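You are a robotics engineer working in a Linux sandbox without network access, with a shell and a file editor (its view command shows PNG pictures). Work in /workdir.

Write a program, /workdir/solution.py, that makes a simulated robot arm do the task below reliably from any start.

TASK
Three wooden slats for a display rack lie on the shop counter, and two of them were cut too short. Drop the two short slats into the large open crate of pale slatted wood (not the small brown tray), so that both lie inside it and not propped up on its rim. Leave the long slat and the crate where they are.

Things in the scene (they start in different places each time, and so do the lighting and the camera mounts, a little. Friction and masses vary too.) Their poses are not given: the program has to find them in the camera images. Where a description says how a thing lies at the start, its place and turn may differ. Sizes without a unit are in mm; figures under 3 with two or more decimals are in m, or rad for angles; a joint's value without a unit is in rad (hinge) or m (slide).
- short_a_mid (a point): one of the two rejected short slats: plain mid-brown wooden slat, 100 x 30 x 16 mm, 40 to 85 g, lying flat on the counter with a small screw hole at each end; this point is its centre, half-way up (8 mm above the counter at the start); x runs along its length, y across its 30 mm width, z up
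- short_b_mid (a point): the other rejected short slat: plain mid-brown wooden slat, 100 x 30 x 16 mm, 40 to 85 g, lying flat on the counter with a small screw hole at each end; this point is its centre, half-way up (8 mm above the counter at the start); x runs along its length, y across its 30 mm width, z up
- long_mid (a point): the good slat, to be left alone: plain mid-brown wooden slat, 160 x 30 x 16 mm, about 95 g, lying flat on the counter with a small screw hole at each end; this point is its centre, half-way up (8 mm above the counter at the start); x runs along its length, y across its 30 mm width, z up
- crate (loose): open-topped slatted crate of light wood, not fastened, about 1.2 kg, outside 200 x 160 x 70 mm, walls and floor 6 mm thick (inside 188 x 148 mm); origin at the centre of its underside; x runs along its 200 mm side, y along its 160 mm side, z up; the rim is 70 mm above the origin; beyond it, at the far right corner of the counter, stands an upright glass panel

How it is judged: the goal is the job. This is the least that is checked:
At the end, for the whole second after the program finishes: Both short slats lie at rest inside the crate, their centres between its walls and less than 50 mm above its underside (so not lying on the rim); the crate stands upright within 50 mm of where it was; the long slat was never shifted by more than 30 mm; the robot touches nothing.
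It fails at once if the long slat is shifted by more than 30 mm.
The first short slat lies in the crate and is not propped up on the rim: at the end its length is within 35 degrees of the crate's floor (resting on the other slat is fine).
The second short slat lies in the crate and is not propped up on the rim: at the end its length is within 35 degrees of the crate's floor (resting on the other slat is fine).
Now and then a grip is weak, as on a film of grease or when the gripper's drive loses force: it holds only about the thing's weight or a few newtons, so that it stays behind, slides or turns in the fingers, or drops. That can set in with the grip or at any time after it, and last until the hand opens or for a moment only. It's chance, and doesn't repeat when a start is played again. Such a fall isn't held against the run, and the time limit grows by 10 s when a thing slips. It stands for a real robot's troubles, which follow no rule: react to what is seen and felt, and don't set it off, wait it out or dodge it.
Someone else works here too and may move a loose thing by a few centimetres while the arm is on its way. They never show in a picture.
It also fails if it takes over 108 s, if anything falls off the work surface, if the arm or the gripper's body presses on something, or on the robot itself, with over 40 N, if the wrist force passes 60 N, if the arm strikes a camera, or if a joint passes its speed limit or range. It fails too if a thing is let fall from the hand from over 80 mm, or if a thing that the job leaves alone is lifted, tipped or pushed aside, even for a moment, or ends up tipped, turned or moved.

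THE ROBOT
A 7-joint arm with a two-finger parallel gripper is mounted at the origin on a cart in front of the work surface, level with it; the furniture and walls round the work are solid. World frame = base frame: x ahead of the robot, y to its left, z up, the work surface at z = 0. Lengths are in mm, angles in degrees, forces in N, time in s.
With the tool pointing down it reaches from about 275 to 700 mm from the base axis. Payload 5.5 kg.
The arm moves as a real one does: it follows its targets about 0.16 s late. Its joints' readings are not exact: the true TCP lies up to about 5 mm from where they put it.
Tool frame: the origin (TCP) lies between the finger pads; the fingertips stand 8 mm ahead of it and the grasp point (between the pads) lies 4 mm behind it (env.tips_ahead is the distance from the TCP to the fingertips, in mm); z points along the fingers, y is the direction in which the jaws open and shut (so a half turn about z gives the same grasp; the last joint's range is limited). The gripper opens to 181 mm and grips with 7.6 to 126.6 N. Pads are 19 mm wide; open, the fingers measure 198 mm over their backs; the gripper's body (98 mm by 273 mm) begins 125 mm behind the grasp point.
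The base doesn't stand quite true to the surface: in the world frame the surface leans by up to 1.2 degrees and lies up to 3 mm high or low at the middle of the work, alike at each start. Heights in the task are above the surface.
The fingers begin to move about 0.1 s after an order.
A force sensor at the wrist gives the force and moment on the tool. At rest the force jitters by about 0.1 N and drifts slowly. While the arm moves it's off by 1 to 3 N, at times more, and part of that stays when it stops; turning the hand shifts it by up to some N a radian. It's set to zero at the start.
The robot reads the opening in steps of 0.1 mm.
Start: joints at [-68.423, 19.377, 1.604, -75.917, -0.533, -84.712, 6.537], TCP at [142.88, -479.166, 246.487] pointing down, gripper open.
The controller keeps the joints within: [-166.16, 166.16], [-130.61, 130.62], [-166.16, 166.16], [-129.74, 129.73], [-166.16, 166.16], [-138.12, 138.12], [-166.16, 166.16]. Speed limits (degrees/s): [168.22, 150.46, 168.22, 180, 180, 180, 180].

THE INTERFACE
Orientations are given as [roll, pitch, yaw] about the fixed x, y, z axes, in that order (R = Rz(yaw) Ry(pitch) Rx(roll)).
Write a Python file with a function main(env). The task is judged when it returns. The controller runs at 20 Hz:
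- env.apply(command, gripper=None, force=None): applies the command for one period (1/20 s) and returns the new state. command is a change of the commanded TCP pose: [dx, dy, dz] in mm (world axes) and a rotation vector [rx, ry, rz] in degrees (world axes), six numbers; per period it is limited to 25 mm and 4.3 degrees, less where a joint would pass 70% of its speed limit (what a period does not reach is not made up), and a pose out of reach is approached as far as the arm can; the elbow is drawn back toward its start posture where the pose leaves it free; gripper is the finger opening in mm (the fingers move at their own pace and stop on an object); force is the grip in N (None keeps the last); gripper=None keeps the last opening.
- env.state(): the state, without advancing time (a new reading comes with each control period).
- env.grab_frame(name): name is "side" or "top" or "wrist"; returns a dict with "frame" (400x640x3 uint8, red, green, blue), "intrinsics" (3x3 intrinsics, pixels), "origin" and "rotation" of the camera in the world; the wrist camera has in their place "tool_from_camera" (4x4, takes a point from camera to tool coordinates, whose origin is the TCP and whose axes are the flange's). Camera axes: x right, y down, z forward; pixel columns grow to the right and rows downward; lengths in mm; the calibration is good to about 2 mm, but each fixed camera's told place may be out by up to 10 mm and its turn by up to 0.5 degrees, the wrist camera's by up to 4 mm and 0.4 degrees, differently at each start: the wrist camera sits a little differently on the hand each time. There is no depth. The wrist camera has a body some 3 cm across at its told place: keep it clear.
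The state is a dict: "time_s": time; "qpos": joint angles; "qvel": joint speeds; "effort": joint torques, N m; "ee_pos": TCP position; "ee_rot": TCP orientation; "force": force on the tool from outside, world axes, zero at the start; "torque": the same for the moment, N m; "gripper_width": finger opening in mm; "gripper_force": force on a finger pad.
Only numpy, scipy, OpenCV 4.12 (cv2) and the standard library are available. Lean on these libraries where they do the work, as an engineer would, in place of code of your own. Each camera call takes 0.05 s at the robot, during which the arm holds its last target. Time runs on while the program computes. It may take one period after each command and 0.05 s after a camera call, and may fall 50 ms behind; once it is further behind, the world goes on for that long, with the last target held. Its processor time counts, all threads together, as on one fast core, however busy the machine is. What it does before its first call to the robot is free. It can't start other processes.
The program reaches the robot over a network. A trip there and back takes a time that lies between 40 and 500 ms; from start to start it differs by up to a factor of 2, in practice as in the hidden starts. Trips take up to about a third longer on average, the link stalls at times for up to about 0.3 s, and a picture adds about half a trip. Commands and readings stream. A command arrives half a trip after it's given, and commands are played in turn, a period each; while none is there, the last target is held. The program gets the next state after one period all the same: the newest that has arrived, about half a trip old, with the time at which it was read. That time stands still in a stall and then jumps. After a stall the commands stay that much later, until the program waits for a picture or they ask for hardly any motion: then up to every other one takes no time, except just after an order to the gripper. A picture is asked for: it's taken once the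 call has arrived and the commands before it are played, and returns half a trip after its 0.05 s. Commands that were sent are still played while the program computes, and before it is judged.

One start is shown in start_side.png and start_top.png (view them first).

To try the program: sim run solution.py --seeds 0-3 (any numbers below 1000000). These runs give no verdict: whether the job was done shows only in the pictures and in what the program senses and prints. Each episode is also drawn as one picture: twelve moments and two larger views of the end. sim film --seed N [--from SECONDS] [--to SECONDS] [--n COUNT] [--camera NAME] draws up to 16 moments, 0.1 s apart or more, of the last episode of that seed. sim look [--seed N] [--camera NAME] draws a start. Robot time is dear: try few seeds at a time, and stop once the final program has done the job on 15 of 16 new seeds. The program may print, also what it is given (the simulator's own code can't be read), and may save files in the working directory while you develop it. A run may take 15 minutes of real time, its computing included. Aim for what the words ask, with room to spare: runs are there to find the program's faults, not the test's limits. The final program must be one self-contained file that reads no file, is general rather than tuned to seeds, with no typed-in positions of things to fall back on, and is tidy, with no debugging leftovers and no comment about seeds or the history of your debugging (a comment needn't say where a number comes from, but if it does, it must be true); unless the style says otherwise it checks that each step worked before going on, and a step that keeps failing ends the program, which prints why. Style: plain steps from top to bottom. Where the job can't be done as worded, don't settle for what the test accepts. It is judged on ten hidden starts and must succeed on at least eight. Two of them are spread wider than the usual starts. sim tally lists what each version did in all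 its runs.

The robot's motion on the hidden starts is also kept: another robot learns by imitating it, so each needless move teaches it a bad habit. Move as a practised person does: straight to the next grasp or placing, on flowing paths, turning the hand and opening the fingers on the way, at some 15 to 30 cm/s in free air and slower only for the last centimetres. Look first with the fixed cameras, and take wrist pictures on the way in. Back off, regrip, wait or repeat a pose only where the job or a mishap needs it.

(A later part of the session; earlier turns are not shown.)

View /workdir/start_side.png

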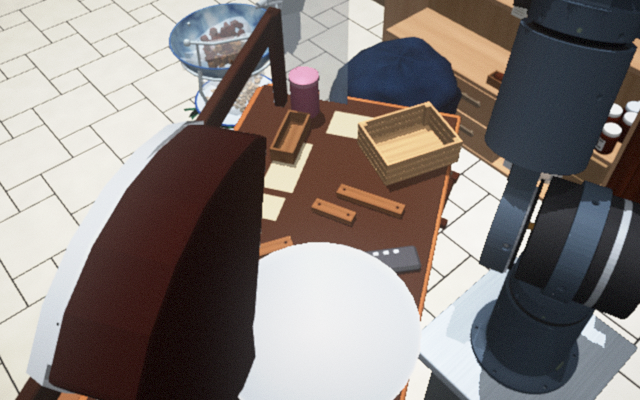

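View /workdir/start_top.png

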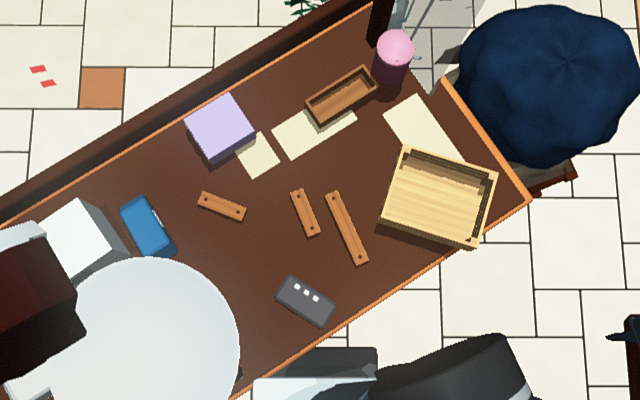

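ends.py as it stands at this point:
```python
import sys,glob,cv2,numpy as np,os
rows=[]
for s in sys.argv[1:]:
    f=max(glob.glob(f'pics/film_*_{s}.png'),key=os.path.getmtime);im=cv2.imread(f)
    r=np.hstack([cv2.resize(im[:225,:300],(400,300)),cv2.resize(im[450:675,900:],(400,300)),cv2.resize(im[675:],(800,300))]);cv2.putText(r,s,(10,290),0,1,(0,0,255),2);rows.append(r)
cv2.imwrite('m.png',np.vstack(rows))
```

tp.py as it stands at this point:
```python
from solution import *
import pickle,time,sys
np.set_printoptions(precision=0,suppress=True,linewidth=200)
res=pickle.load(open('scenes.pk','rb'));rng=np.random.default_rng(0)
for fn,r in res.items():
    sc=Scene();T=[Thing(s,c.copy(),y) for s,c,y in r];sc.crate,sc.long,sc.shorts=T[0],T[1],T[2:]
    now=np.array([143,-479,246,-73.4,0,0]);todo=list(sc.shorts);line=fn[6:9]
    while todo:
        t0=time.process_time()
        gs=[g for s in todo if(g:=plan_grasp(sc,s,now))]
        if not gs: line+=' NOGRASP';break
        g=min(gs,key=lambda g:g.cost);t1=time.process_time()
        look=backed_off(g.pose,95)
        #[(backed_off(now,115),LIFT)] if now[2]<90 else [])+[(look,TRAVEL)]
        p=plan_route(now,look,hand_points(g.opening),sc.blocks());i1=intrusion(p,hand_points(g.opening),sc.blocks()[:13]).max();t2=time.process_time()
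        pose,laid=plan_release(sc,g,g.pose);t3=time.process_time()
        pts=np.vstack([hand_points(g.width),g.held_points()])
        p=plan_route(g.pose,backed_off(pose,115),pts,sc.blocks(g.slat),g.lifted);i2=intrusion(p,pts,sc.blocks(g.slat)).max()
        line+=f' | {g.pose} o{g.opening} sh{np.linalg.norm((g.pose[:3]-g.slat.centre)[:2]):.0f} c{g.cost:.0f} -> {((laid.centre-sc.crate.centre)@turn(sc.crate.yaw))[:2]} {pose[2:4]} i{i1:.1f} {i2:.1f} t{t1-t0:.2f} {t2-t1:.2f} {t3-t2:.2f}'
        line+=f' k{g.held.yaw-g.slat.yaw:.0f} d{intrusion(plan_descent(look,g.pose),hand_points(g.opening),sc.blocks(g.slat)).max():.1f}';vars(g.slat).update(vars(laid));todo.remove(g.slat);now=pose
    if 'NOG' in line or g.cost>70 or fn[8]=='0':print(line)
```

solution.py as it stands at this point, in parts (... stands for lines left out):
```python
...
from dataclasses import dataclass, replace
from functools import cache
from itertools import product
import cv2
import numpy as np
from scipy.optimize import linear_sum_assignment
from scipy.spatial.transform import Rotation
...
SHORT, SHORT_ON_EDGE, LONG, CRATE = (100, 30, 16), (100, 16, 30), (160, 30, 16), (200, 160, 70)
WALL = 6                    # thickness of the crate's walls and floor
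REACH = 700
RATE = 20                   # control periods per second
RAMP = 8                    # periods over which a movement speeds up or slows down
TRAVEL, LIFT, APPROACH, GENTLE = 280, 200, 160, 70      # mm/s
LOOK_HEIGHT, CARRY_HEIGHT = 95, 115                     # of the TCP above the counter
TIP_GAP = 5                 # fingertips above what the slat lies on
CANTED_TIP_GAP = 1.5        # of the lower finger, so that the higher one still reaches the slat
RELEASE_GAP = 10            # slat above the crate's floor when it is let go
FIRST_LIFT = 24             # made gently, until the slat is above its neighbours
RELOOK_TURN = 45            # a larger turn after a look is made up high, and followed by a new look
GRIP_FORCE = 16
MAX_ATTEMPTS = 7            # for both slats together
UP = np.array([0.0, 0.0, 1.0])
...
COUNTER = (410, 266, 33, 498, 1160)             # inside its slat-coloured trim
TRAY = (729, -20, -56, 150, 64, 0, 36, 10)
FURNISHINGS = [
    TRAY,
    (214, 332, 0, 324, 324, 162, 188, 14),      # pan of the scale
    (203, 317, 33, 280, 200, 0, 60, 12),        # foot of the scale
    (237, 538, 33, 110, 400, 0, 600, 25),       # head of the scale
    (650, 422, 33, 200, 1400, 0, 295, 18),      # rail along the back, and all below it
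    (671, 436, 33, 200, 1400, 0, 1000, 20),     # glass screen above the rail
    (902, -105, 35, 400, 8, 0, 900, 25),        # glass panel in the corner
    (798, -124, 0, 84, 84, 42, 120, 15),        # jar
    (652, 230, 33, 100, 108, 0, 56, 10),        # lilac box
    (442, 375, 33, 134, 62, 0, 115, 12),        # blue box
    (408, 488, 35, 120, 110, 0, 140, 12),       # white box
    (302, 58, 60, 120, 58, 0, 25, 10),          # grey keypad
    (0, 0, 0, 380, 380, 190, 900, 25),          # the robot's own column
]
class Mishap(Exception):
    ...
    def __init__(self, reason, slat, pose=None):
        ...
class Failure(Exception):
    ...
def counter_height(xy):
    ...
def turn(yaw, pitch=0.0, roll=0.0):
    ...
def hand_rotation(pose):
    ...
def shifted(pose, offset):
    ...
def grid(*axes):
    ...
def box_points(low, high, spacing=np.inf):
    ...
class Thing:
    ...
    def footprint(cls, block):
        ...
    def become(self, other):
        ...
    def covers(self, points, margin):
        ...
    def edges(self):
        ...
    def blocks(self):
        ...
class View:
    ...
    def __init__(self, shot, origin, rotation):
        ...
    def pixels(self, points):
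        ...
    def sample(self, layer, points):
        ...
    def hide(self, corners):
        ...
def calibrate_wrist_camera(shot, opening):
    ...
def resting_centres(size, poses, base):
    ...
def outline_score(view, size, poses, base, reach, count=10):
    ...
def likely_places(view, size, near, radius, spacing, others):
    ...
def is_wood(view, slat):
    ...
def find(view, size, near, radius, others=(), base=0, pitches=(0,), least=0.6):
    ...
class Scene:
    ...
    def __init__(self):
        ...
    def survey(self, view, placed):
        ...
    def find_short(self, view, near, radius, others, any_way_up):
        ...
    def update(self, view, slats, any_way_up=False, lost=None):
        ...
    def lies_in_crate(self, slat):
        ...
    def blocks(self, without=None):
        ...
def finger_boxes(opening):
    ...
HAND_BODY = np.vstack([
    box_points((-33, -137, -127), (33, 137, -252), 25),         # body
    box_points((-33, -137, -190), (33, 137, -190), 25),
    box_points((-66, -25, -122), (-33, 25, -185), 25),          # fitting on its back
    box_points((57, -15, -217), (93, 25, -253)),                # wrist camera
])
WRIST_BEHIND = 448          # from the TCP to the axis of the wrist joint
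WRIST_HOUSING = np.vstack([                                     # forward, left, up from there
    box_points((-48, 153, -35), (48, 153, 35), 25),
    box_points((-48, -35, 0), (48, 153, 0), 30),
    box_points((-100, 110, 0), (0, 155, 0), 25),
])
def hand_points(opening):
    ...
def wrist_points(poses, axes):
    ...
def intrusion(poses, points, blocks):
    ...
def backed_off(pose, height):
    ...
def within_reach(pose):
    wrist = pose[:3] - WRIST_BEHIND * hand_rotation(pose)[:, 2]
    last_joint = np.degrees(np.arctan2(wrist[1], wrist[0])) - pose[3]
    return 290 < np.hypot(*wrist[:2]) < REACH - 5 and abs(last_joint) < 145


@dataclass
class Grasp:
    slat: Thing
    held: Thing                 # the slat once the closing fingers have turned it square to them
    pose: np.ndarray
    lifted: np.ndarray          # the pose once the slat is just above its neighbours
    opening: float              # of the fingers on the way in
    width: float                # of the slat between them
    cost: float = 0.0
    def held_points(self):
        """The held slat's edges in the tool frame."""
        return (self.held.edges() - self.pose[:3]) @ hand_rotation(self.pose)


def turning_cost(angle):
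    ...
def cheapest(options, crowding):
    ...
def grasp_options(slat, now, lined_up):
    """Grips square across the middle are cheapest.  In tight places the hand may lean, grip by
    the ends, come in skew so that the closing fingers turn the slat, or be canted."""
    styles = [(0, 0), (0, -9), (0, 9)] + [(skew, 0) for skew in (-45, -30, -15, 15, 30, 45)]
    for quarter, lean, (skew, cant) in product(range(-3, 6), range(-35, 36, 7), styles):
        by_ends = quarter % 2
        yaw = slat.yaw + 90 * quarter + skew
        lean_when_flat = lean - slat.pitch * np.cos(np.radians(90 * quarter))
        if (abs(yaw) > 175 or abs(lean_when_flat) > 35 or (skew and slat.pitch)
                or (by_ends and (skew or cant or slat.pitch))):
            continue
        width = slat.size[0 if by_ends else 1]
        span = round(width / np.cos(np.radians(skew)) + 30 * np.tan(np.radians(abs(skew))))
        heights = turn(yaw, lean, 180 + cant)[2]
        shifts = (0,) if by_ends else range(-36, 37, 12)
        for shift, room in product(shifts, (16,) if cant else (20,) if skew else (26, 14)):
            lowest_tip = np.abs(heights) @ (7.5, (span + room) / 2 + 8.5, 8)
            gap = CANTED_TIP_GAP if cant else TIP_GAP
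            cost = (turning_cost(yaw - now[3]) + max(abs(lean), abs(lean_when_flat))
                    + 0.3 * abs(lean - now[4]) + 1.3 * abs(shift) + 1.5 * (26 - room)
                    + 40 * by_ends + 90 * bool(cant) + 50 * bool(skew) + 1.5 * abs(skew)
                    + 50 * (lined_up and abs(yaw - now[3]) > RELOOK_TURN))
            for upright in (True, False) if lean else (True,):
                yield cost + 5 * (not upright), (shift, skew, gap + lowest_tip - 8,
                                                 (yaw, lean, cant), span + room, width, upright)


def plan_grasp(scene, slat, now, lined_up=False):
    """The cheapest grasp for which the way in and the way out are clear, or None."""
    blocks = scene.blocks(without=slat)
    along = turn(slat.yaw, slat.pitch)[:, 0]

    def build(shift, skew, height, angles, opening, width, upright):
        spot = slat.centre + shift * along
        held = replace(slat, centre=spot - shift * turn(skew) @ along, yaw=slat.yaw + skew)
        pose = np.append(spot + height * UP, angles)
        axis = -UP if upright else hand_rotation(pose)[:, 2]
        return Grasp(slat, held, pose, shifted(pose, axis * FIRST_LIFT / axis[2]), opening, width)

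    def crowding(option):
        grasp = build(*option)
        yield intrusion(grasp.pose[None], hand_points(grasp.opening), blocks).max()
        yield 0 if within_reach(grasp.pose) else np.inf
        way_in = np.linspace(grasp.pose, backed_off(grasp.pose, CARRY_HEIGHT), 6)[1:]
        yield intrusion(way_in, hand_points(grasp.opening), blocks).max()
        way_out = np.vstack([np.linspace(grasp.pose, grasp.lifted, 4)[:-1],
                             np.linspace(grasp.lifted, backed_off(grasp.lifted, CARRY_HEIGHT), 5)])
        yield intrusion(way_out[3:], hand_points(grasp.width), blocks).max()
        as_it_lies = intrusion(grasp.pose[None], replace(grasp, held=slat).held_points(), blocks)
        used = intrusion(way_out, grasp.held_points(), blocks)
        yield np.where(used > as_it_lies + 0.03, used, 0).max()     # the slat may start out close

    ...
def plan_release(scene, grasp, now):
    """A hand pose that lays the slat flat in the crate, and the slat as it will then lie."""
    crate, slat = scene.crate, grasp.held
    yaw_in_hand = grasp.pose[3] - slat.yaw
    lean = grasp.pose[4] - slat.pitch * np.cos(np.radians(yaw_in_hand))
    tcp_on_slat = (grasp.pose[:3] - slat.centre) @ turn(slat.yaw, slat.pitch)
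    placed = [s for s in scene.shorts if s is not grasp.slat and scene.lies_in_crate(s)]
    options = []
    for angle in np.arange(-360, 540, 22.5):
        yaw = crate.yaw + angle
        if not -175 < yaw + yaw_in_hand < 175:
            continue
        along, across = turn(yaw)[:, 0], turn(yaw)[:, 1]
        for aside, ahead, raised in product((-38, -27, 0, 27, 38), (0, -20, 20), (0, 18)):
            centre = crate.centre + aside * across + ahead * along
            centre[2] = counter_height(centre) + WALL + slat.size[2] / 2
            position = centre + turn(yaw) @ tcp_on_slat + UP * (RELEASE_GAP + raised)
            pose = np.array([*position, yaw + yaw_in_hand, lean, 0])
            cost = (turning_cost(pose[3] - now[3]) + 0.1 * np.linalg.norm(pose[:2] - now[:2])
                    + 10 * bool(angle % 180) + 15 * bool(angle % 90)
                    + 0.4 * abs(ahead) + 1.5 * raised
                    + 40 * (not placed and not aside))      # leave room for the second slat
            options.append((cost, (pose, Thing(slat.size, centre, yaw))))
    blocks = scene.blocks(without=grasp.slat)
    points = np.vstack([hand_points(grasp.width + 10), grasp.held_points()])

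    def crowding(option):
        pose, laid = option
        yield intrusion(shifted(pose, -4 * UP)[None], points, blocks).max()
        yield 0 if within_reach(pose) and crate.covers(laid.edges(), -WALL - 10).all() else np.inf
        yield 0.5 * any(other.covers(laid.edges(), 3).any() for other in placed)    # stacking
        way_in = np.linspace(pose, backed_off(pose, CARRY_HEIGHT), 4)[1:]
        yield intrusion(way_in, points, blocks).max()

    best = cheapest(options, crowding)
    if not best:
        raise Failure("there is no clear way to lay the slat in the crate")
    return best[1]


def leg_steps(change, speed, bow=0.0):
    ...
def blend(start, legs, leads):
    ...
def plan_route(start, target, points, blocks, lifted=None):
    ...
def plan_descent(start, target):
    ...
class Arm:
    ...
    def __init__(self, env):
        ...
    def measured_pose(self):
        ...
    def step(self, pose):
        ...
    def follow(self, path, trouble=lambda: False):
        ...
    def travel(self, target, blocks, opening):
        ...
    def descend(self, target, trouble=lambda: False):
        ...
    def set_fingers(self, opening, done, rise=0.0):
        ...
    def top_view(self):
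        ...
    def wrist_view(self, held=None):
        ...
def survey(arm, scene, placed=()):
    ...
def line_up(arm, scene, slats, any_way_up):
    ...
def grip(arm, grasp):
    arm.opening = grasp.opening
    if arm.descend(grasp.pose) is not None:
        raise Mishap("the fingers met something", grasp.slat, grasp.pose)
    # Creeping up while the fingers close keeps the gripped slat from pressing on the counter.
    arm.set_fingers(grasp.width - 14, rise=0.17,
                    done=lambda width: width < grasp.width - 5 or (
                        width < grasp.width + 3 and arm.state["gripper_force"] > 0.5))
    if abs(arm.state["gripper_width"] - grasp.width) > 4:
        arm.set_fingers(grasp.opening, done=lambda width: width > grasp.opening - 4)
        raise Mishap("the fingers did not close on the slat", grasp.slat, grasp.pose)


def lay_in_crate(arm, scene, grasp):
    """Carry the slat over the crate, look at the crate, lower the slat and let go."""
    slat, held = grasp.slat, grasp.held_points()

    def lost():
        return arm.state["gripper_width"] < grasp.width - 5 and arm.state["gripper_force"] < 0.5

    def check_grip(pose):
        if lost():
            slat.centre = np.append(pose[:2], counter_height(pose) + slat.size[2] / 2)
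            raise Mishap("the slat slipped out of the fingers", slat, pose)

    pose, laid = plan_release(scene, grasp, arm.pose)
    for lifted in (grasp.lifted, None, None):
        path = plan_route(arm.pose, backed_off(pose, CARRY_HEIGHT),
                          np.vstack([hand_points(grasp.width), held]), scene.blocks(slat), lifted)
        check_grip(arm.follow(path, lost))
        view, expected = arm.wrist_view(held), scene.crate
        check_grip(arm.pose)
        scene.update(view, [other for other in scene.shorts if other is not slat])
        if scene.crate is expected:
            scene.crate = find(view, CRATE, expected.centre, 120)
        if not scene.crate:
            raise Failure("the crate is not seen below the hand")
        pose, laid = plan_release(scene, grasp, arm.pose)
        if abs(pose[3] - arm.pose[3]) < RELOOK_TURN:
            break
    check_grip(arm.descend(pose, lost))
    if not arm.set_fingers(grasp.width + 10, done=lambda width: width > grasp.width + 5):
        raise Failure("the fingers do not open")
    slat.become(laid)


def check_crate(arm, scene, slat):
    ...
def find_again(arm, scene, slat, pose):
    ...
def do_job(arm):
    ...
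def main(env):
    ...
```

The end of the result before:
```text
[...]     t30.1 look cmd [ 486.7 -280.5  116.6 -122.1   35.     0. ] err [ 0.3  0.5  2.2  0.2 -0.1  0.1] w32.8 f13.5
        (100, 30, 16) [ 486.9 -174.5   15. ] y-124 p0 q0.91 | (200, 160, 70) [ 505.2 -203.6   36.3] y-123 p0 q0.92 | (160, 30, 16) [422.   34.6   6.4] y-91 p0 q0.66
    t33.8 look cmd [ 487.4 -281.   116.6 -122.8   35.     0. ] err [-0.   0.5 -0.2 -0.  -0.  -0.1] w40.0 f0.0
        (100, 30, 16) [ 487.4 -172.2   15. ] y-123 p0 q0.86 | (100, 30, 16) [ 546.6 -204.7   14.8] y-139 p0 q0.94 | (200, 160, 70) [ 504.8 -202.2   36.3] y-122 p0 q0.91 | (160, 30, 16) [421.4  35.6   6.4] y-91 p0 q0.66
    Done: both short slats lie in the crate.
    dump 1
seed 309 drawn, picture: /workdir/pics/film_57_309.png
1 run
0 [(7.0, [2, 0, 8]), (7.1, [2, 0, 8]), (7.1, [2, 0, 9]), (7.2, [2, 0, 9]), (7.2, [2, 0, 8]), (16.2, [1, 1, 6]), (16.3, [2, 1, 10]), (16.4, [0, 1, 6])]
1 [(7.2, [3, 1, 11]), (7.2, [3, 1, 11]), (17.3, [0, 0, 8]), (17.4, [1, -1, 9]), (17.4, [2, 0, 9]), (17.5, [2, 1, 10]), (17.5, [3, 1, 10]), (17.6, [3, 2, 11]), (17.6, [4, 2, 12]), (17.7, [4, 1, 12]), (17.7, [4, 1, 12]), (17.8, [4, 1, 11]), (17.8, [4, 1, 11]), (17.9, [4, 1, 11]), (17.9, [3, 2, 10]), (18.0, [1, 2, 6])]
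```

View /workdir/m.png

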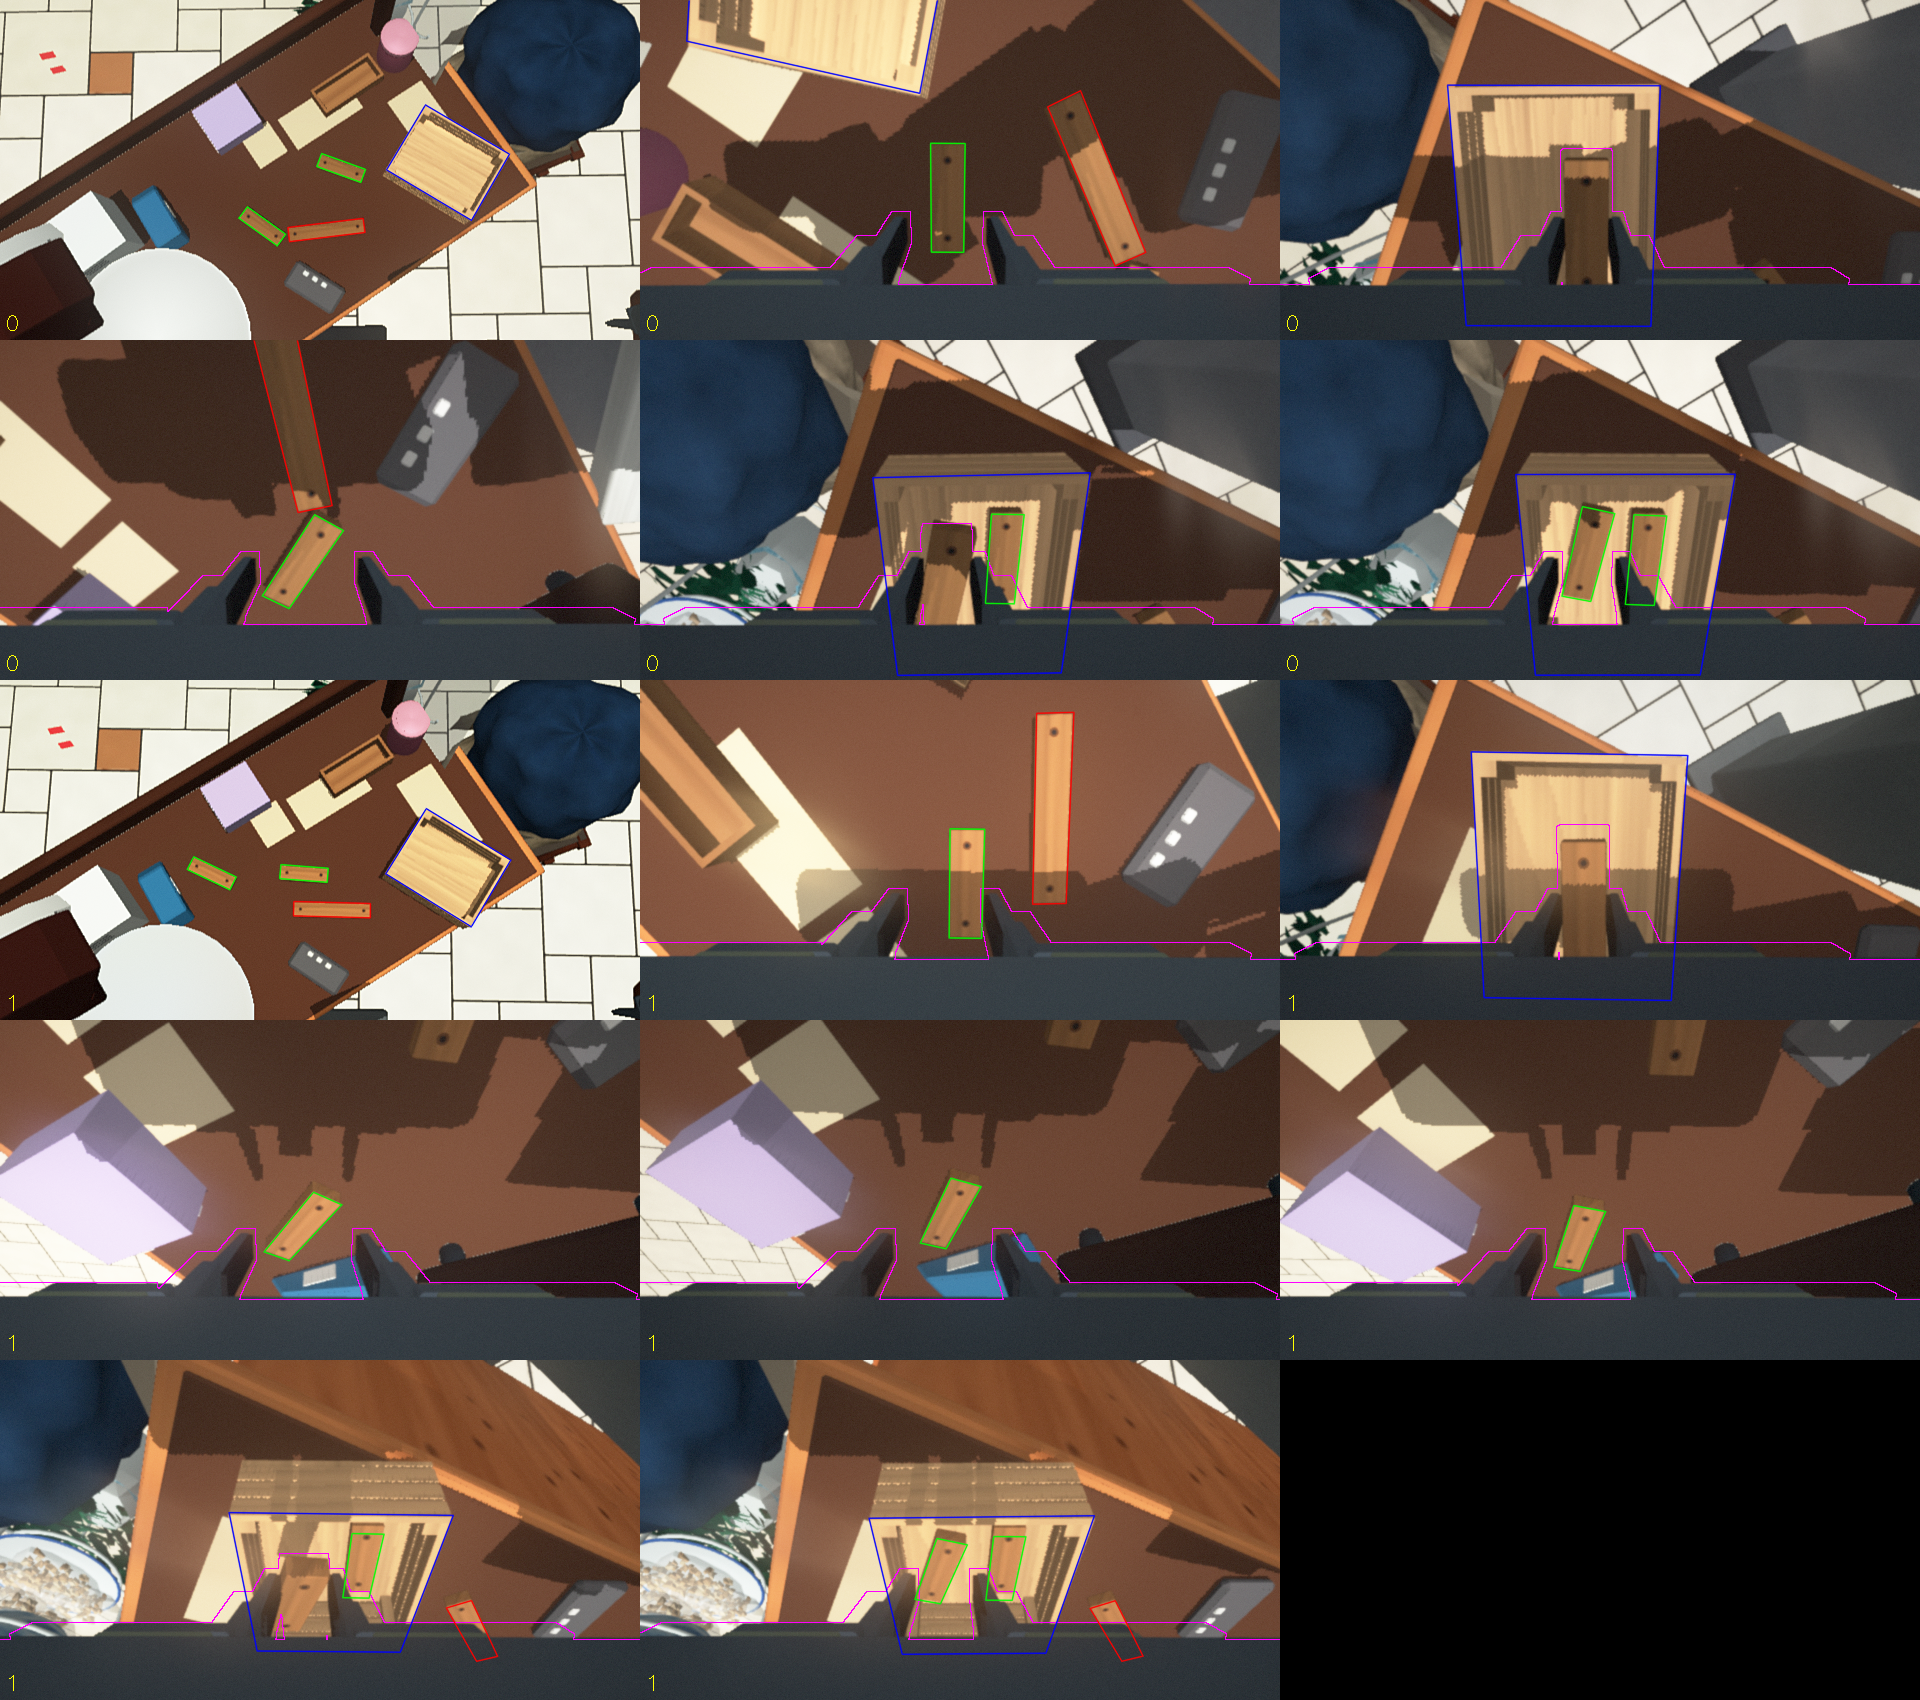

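```bash
cd /workdir && python3 - <<'E'
s=open('solution.py').read()
def rep(a,b):
    global s
    assert s.count(a)==1,a
    s=s.replace(a,b)
rep('''    held: Thing                 # the slat once the closing fingers have turned it square to them
''','''    squared: Thing              # the slat, should the closing fingers turn it square to them
''')
rep('''    width: float                # of the slat between them
''','''    span: float                 # of the slat between them, as it lies
    width: float                # the same once it is square
''')
rep('''        """The held slat's edges in the tool frame."""
        return (self.held.edges() - self.pose[:3]) @ hand_rotation(self.pose)
''','''        """The slat's edges in the tool frame, whether it turns in the fingers or not."""
        edges = np.vstack([self.slat.edges(), self.squared.edges()])
        return (edges - self.pose[:3]) @ hand_rotation(self.pose)
''')
rep("the ends, come in skew so that the closing fingers turn the slat, or be canted.","the ends, be canted, or come in skew to the slat.")
rep("50 * bool(skew)","75 * bool(skew)")
rep('''                yield cost + 5 * (not upright), (shift, skew, gap + lowest_tip - 8,
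                                                 (yaw, lean, cant), span + room, width, upright)
''','''                yield cost + 5 * (not upright), (shift, skew, gap + lowest_tip - 8, upright,
                                                 (yaw, lean, cant), (span + room, span, width))
''')
rep("def build(shift, skew, height, angles, opening, width, upright):","def build(shift, skew, height, upright, angles, widths):")
rep("        held = replace(slat, centre","        squared = replace(slat, centre")
rep("Grasp(slat, held, pose, shifted(pose, axis * FIRST_LIFT / axis[2]), opening, width)","Grasp(slat, squared, pose, shifted(pose, axis * FIRST_LIFT / axis[2]), *widths)")
rep('''hand_points(grasp.width), blocks).max()
        as_it_lies = intrusion(grasp.pose[None], replace(grasp, held=slat).held_points(), blocks)
        used = intrusion(way_out, grasp.held_points(), blocks)
        yield np.where(used > as_it_lies + 0.03, used, 0).max()     # the slat may start out close
''','''hand_points(grasp.span), blocks).max()
        used = intrusion(way_out, grasp.held_points(), blocks)
        if grasp.span == grasp.width:       # a slat that will not be turned may start out close
            used[used <= used[0] + 0.03] = 0
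        yield used.max()
''')
rep("scene.crate, grasp.held\n","scene.crate, grasp.squared\n")
rep("hand_points(grasp.width + 10)","hand_points(grasp.span + 10)")
rep("np.vstack([hand_points(grasp.width), held])","np.vstack([hand_points(grasp.span), held])")
rep('''width < grasp.width + 3 and arm.state["gripper_force"] > 0.5))
    if abs(arm.state["gripper_width"] - grasp.width) > 4:''','''width < grasp.span + 3 and arm.state["gripper_force"] > 0.5))
    if not grasp.width - 4 <= arm.state["gripper_width"] <= grasp.span + 4:''')
rep('''    if not arm.set_fingers(grasp.width + 10, done=lambda width: width > grasp.width + 5):
''','''    gripped = round(arm.state["gripper_width"])
    if not arm.set_fingers(gripped + 10, done=lambda width: width > gripped + 5):
''')
open('solution.py','w').write(s)
E
sed -i 's/g\.held\.yaw/g.squared.yaw/' tp.py hooks.py; sed -i "s/ or fn\[8\]=='0'/ or ' k0' not in line[-12:]/;s/g.cost>70/g.cost>120/" tp.py
awk 'length>100{print FILENAME": "FNR": "$0}' solution.py; OMP_NUM_THREADS=1 python3 tp.py
cat > tr.py <<'E'
from solution import *
np.set_printoptions(precision=0,suppress=True,linewidth=200)
rng=np.random.default_rng(1)
for i in range(30):
    sc=Scene();c=np.array([rng.uniform(470,530),rng.uniform(260,305),0.]);c[2]=counter_height(c)+8
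    sl=Thing(SHORT,c,rng.uniform(-145,-85));cy=rng.uniform(-140,-90);sc.crate=Thing(CRATE,np.array([520,-200,36.]),cy);sc.long=Thing(LONG,np.array([450,0,7.]),-90)
    sc.shorts=[sl,Thing(SHORT,sc.crate.centre+turn(cy)@(0,-27,-21),cy)]
    g=plan_grasp(sc,sl,np.array([500,-200,20,-110,0,0.]))
    if not g:print(c,round(sl.yaw),'none');continue
    try:p,l=plan_release(sc,g,g.pose);r=((l.centre-sc.crate.centre)@turn(cy))[:2],round(l.yaw-cy),round(p[2])
    except Failure:r='NO RELEASE'
    print(c,round(sl.yaw),g.pose,'skew',round(g.squared.yaw-sl.yaw),round(g.cost),r)
E
OMP_NUM_THREADS=1 python3 tr.py
```

```text
107 | [472.  47.  13. -80.   0.   0.] o56 sh0 c1 -> [-38.   0.] [ 29. -29.] i0.0 0.0 t0.19 0.01 0.02 k0 d0.0 | [371. 212.  15. -15.  21.   0.] o126 sh0 c129 -> [0. 0.] [50. 61.] i0.0 0.5 t0.17 0.01 0.06 k0 d0.4
131 | [414. 127.  13. -92.   0.   0.] o56 sh0 c4 -> [ -0. -27.] [  30. -100.] i0.0 0.0 t0.73 0.03 0.02 k0 d0.0 | [ 510.  296.   16. -117.   21.   -9.] o46 sh0 c246 -> [ 0. 27.] [  33. -100.] i0.0 0.7 t0.64 0.01 0.02 k0 d0.7
140 | [ 464.   84.   13. -131.    0.    0.] o56 sh0 c16 -> [  0. -27.] [  30. -141.] i0.0 0.0 t0.23 0.01 0.02 k0 d0.0 | [501. 281.  13.  40.   0.   0.] o56 sh0 c200 -> [-0. 27.] [30. 39.] i0.8 0.8 t0.39 0.02 0.02 k0 d0.8
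143 | [ 540.   12.   13. -110.    0.    0.] o56 sh0 c9 -> [ -0. -27.] [  30. -122.] i0.0 0.0 t0.98 0.01 0.02 k0 d0.0 | [413. 168.  15. -96.  21.   0.] o72 sh12 c259 -> [-29.  17.] [ 49. -99.] i0.0 0.6 t0.88 0.01 0.10 k30 d0.1
151 | [554.  72.  13. -89.   0.   0.] o56 sh0 c3 -> [  0. -27.] [  29. -109.] i0.0 0.0 t0.16 0.01 0.02 k0 d0.0 | [420. 249.  15. -17.  14.   0.] o126 sh0 c137 -> [-0. 27.] [ 30. -19.] i0.2 0.0 t0.15 0.01 0.02 k0 d0.3
[501. 303.   1.] -136 [501. 303.   8.  44.  -7.   9.] skew 0 229 (array([-0., 27.]), 0, 32)
[489. 279.   2.] -95 [485. 243.   9. -95.  35.   0.] skew 0 96 (array([-20.,  27.]), 0, 32)
[503. 261.   2.] -100 [ 501.  249.   10. -100.   35.    0.] skew 0 63 (array([-20.,  27.]), 0, 32)
[490. 295.   1.] -127 [468. 267.   7.   8.   7.   0.] skew -45 293 (array([10., 25.]), -22, 49)
[478. 278.   2.] -133 [462. 261.   8.   2.   7.   0.] skew -45 248 (array([29., 17.]), -22, 49)
[515. 273.   1.] -116 [ 515.  273.   10. -116.   21.   -9.] skew 0 134 (array([-0., 27.]), 0, 33)
[528. 293.   1.] -113 [ 528.  293.    8. -113.   21.    0.] skew 0 115 (array([-0., 27.]), 0, 32)
[480. 304.   1.] -114 [465. 271.   7.  21.   7.   0.] skew -45 362 (array([10., 25.]), -22, 49)
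[507. 295.   1.] -108 [ 507.  295.    9. -108.   35.   -9.] skew 0 163 (array([-20.,  27.]), 0, 33)
[472. 284.   2.] -117 [456. 252.   8.  18.   7.   0.] skew -45 288 (array([10., 25.]), -22, 49)
[508. 298.   1.] -109 [ 508.  298.    9. -109.   35.   -9.] skew 0 175 (array([-20.,  27.]), 0, 33)
[520. 283.   1.] -114 [ 520.  283.    9. -114.   28.   -9.] skew 0 148 (array([-0., 27.]), 0, 33)
[479. 297.   1.] -104 [470. 262.   7.  31.   7.   0.] skew -45 364 (array([10., 25.]), -22, 49)
[481. 296.   1.] -134 [457. 270.   7.   1.   7.   0.] skew -45 298 (array([10., 25.]), -22, 49)
[521. 299.   1.] -92 [520. 263.   9. -92.  35.   0.] skew 0 156 (array([-20.,  27.]), 0, 32)
[486. 260.   2.] -106 [486. 260.  10. -91.  35.   0.] skew 15 156 (array([-0., 27.]), 0, 51)
[520. 273.   1.] -132 [520. 273.   7.  48.  -7.   0.] skew 0 172 (array([-0., 27.]), 0, 31)
[518. 303.   1.] -136 [518. 303.   7.  44.  -7.   0.] skew 0 191 (array([-0., 27.]), 0, 31)
[524. 279.   1.] -110 [ 524.  279.    9. -110.   28.    0.] skew 0 74 (array([ 0., 27.]), 0, 33)
[510. 301.   1.] -95 [508. 277.   9. -95.  35.   0.] skew 0 80 (array([10., 25.]), -22, 51)
[510. 271.   1.] -99 [510. 271.   9. -99.  35.   0.] skew 0 56 (array([-20.,  27.]), 0, 33)
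[520. 263.   1.] -95 [520. 263.   9. -95.  35.   0.] skew 0 57 (array([-20.,  27.]), 0, 33)
[493. 274.   2.] -104 [ 493.  274.   10. -104.   35.   -9.] skew 0 156 (array([-20.,  27.]), 0, 33)
[494. 260.   2.] -129 [494. 260.  10. -84.  35.   0.] skew 45 203 (array([0., 0.]), 0, 51)
[476. 288.   2.] -122 [457. 258.   7.  13.   7.   0.] skew -45 282 (array([10., 25.]), -22, 49)
[509. 279.   1.] -93 [509. 267.   9. -93.  35.   0.] skew 0 65 (array([-20.,  27.]), 0, 32)
[519. 275.   1.] -112 [ 519.  275.    8. -112.   14.    0.] skew 0 123 (array([ 0., 27.]), 0, 32)
[530. 271.   1.] -130 [530. 271.   7.  50.  -7.   0.] skew 0 123 (array([-0., 27.]), 0, 31)
[485. 294.   1.] -103 [ 477.  259.   10. -103.   35.   -9.] skew 0 246 (array([-20.,  27.]), 0, 33)
[493. 279.   2.] -105 [489. 267.   9. -90.  35.   0.] skew 15 172 (array([-0., 27.]), 0, 51)
```

```bash
cd /workdir && sed -n 305,348p solution.py; sed -n 422,560p solution.py; sim run solution.py --seeds 309; sim run solution.py --seeds 320-323 && python3 ends.py 309 320 321 322 323
```

View /workdir/m.png

```text
        return True

    def find_short(self, view, near, radius, others, any_way_up):
        """A short slat lying flat; or, on clear evidence, on edge, on something, or leaning."""
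        base = WALL if self.crate.covers(near, 0) else 0
        flat = find(view, SHORT, near, radius, others, base)
        if not any_way_up or (flat and flat.quality > 0.85):
            return flat
        least = max(flat.quality + 0.08, 0.75) if flat else 0.7
        fits = [find(view, SHORT_ON_EDGE, near, radius, others, base, least=least),
                find(view, SHORT, near, radius, others, base + SHORT[2], least=least),
                find(view, SHORT, near, radius, others, base, (-55, -40, -20, 20, 40, 55), least)]
        if self.crate.covers(near, radius):
            fits.append(find(view, SHORT, near, radius, others, CRATE[2], least=least + 0.05))
        # Only a wall of the crate can keep a slat in it from lying down.
        fits = [fit for fit in fits if fit and (
            self.lies_in_crate(fit) or not self.crate.covers(fit.edges(), -WALL - 6).all())]
        return max(fits, key=lambda fit: fit.quality, default=flat)

    def update(self, view, slats, any_way_up=False, lost=None):
        """Measure the crate, the long slat and these short slats again; return those seen."""
        inside = [slat for slat in slats if slat is not lost and self.lies_in_crate(slat)]
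        crate = find(view, CRATE, self.crate.centre, 70, least=0.68) or self.crate
        long = find(view, LONG, self.long.centre, 24, least=0.65) or self.long
        for slat in slats:          # they go with the crate, or share the long slat's camera error
            before, after = (self.crate, crate) if slat in inside else (self.long, long)
            slat.centre = slat.centre + after.centre - before.centre
        self.crate, self.long = crate, long
        fits = []
        for slat in sorted(slats, key=lambda slat: slat is lost):
            radius = 120 if slat is lost else 30 if slat in inside else 66
            fit = self.find_short(view, slat.centre, radius, [self.long, *fits], any_way_up)
            fits += [fit] if fit else []
        if not fits:
            return []
        apart = [[np.linalg.norm(slat.centre - fit.centre) ** 2 for fit in fits] for slat in slats]
        pairs = [(slats[i], fits[j]) for i, j in zip(*linear_sum_assignment(apart))]
        for slat, fit in pairs:
            slat.become(fit)
        return [slat for slat, _ in pairs]

    def lies_in_crate(self, slat):
        height = slat.centre[2] - counter_height(slat.centre)
        return self.crate.covers(slat.centre, -WALL) and height < 42 and abs(slat.pitch) < 28
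    return 290 < np.hypot(*wrist[:2]) < REACH - 5 and abs(last_joint) < 145


@dataclass
class Grasp:
    slat: Thing
    squared: Thing              # the slat, should the closing fingers turn it square to them
    pose: np.ndarray
    lifted: np.ndarray          # the pose once the slat is just above its neighbours
    opening: float              # of the fingers on the way in
    span: float                 # of the slat between them, as it lies
    width: float                # the same once it is square
    cost: float = 0.0

    def held_points(self):
        """The slat's edges in the tool frame, whether it turns in the fingers or not."""
        edges = np.vstack([self.slat.edges(), self.squared.edges()])
        return (edges - self.pose[:3]) @ hand_rotation(self.pose)


def turning_cost(angle):
    return 0.2 * abs(angle) + 0.0015 * angle ** 2


def cheapest(options, crowding):
    """The (cost, option) whose own cost plus that of coming near things is least, or None.
    `crowding` yields an option's intrusions one by one, so that poor options are dropped early."""
    best = None
    for cost, option in sorted(options, key=lambda pair: pair[0]):
        allowed = min(0.8, (best[0] - cost) / 150) if best else 0.8
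        if allowed <= 0:
            break
        worst = 0
        for used in crowding(option):
            worst = max(worst, used)
            if worst >= allowed:
                break
        else:
            best = cost + 150 * worst, option
    return best


def grasp_options(slat, now, lined_up):
    """Grips square across the middle are cheapest.  In tight places the hand may lean, grip by
    the ends, be canted, or come in skew to the slat."""
    styles = [(0, 0), (0, -9), (0, 9)] + [(skew, 0) for skew in (-45, -30, -15, 15, 30, 45)]
    for quarter, lean, (skew, cant) in product(range(-3, 6), range(-35, 36, 7), styles):
        by_ends = quarter % 2
        yaw = slat.yaw + 90 * quarter + skew
        lean_when_flat = lean - slat.pitch * np.cos(np.radians(90 * quarter))
        if (abs(yaw) > 175 or abs(lean_when_flat) > 35 or (skew and slat.pitch)
                or (by_ends and (skew or cant or slat.pitch))):
            continue
        width = slat.size[0 if by_ends else 1]
        span = round(width / np.cos(np.radians(skew)) + 30 * np.tan(np.radians(abs(skew))))
        heights = turn(yaw, lean, 180 + cant)[2]
        shifts = (0,) if by_ends else range(-36, 37, 12)
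        for shift, room in product(shifts, (16,) if cant else (20,) if skew else (26, 14)):
            lowest_tip = np.abs(heights) @ (7.5, (span + room) / 2 + 8.5, 8)
            gap = CANTED_TIP_GAP if cant else TIP_GAP
            cost = (turning_cost(yaw - now[3]) + max(abs(lean), abs(lean_when_flat))
                    + 0.3 * abs(lean - now[4]) + 1.3 * abs(shift) + 1.5 * (26 - room)
                    + 40 * by_ends + 90 * bool(cant) + 75 * bool(skew) + 1.5 * abs(skew)
                    + 50 * (lined_up and abs(yaw - now[3]) > RELOOK_TURN))
            for upright in (True, False) if lean else (True,):
                yield cost + 5 * (not upright), (shift, skew, gap + lowest_tip - 8, upright,
                                                 (yaw, lean, cant), (span + room, span, width))


def plan_grasp(scene, slat, now, lined_up=False):
    """The cheapest grasp for which the way in and the way out are clear, or None."""
    blocks = scene.blocks(without=slat)
    along = turn(slat.yaw, slat.pitch)[:, 0]

    def build(shift, skew, height, upright, angles, widths):
        spot = slat.centre + shift * along
        squared = replace(slat, centre=spot - shift * turn(skew) @ along, yaw=slat.yaw + skew)
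        pose = np.append(spot + height * UP, angles)
        axis = -UP if upright else hand_rotation(pose)[:, 2]
        return Grasp(slat, squared, pose, shifted(pose, axis * FIRST_LIFT / axis[2]), *widths)

    def crowding(option):
        grasp = build(*option)
        yield intrusion(grasp.pose[None], hand_points(grasp.opening), blocks).max()
        yield 0 if within_reach(grasp.pose) else np.inf
        way_in = np.linspace(grasp.pose, backed_off(grasp.pose, CARRY_HEIGHT), 6)[1:]
        yield intrusion(way_in, hand_points(grasp.opening), blocks).max()
        way_out = np.vstack([np.linspace(grasp.pose, grasp.lifted, 4)[:-1],
                             np.linspace(grasp.lifted, backed_off(grasp.lifted, CARRY_HEIGHT), 5)])
        yield intrusion(way_out[3:], hand_points(grasp.span), blocks).max()
        used = intrusion(way_out, grasp.held_points(), blocks)
        if grasp.span == grasp.width:       # a slat that will not be turned may start out close
            used[used <= used[0] + 0.03] = 0
        yield used.max()

    best = cheapest(grasp_options(slat, now, lined_up), crowding)
    return best and replace(build(*best[1]), cost=best[0])


def plan_release(scene, grasp, now):
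    """A hand pose that lays the slat flat in the crate, and the slat as it will then lie."""
    crate, slat = scene.crate, grasp.squared
    yaw_in_hand = grasp.pose[3] - slat.yaw
    lean = grasp.pose[4] - slat.pitch * np.cos(np.radians(yaw_in_hand))
    tcp_on_slat = (grasp.pose[:3] - slat.centre) @ turn(slat.yaw, slat.pitch)
    placed = [s for s in scene.shorts if s is not grasp.slat and scene.lies_in_crate(s)]
    options = []
    for angle in np.arange(-360, 540, 22.5):
        yaw = crate.yaw + angle
        if not -175 < yaw + yaw_in_hand < 175:
            continue
        along, across = turn(yaw)[:, 0], turn(yaw)[:, 1]
        for aside, ahead, raised in product((-38, -27, 0, 27, 38), (0, -20, 20), (0, 18)):
            centre = crate.centre + aside * across + ahead * along
            centre[2] = counter_height(centre) + WALL + slat.size[2] / 2
            position = centre + turn(yaw) @ tcp_on_slat + UP * (RELEASE_GAP + raised)
            pose = np.array([*position, yaw + yaw_in_hand, lean, 0])
            cost = (turning_cost(pose[3] - now[3]) + 0.1 * np.linalg.norm(pose[:2] - now[:2])
                    + 10 * bool(angle % 180) + 15 * bool(angle % 90)
                    + 0.4 * abs(ahead) + 1.5 * raised
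                    + 40 * (not placed and not aside))      # leave room for the second slat
            options.append((cost, (pose, Thing(slat.size, centre, yaw))))
    blocks = scene.blocks(without=grasp.slat)
    points = np.vstack([hand_points(grasp.span + 10), grasp.held_points()])

    def crowding(option):
        pose, laid = option
        yield intrusion(shifted(pose, -4 * UP)[None], points, blocks).max()
        yield 0 if within_reach(pose) and crate.covers(laid.edges(), -WALL - 10).all() else np.inf
        yield 0.5 * any(other.covers(laid.edges(), 3).any() for other in placed)    # stacking
        way_in = np.linspace(pose, backed_off(pose, CARRY_HEIGHT), 4)[1:]
        yield intrusion(way_in, points, blocks).max()

    best = cheapest(options, crowding)
    if not best:
        raise Failure("there is no clear way to lay the slat in the crate")
    return best[1]


seed 309: ran (26.26 s, 1.97 s of it while the program computed)
  peaks (forces smoothed over 0.04 s; joint_speed as a share of its limit): {'wrist_N': 13.43, 'joint_speed': 0.28}
  printed:
    Done: both short slats lie in the crate.
seed 309 drawn, picture: /workdir/pics/film_58_309.png
1 run
seed 320: ran (22.37 s, 1.21 s of it while the program computed)
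  peaks (forces smoothed over 0.04 s; joint_speed as a share of its limit): {'wrist_N': 8.21, 'joint_speed': 0.38}
  printed:
    Done: both short slats lie in the crate.
seed 321: ran (29.39 s, 1.91 s of it while the program computed)
  peaks (forces smoothed over 0.04 s; joint_speed as a share of its limit): {'wrist_N': 11.47, 'joint_speed': 0.31}
  printed:
    7.8 s: the slat slipped out of the fingers; looking again
    Done: both short slats lie in the crate.
seed 322: ran (22.17 s, 0.94 s of it while the program computed)
  peaks (forces smoothed over 0.04 s; joint_speed as a share of its limit): {'wrist_N': 10.76, 'joint_speed': 0.36}
  printed:
    Done: both short slats lie in the crate.
seed 323: ran (24.92 s, 0.97 s of it while the program computed)
  peaks (forces smoothed over 0.04 s; joint_speed as a share of its limit): {'wrist_N': 30.67, 'joint_speed': 0.43}
  printed:
    Done: both short slats lie in the crate.
seed 320 drawn, picture: /workdir/pics/film_62_320.png
seed 321 drawn, picture: /workdir/pics/film_62_321.png
seed 322 drawn, picture: /workdir/pics/film_62_322.png
seed 323 drawn, picture: /workdir/pics/film_62_323.png
4 run
```

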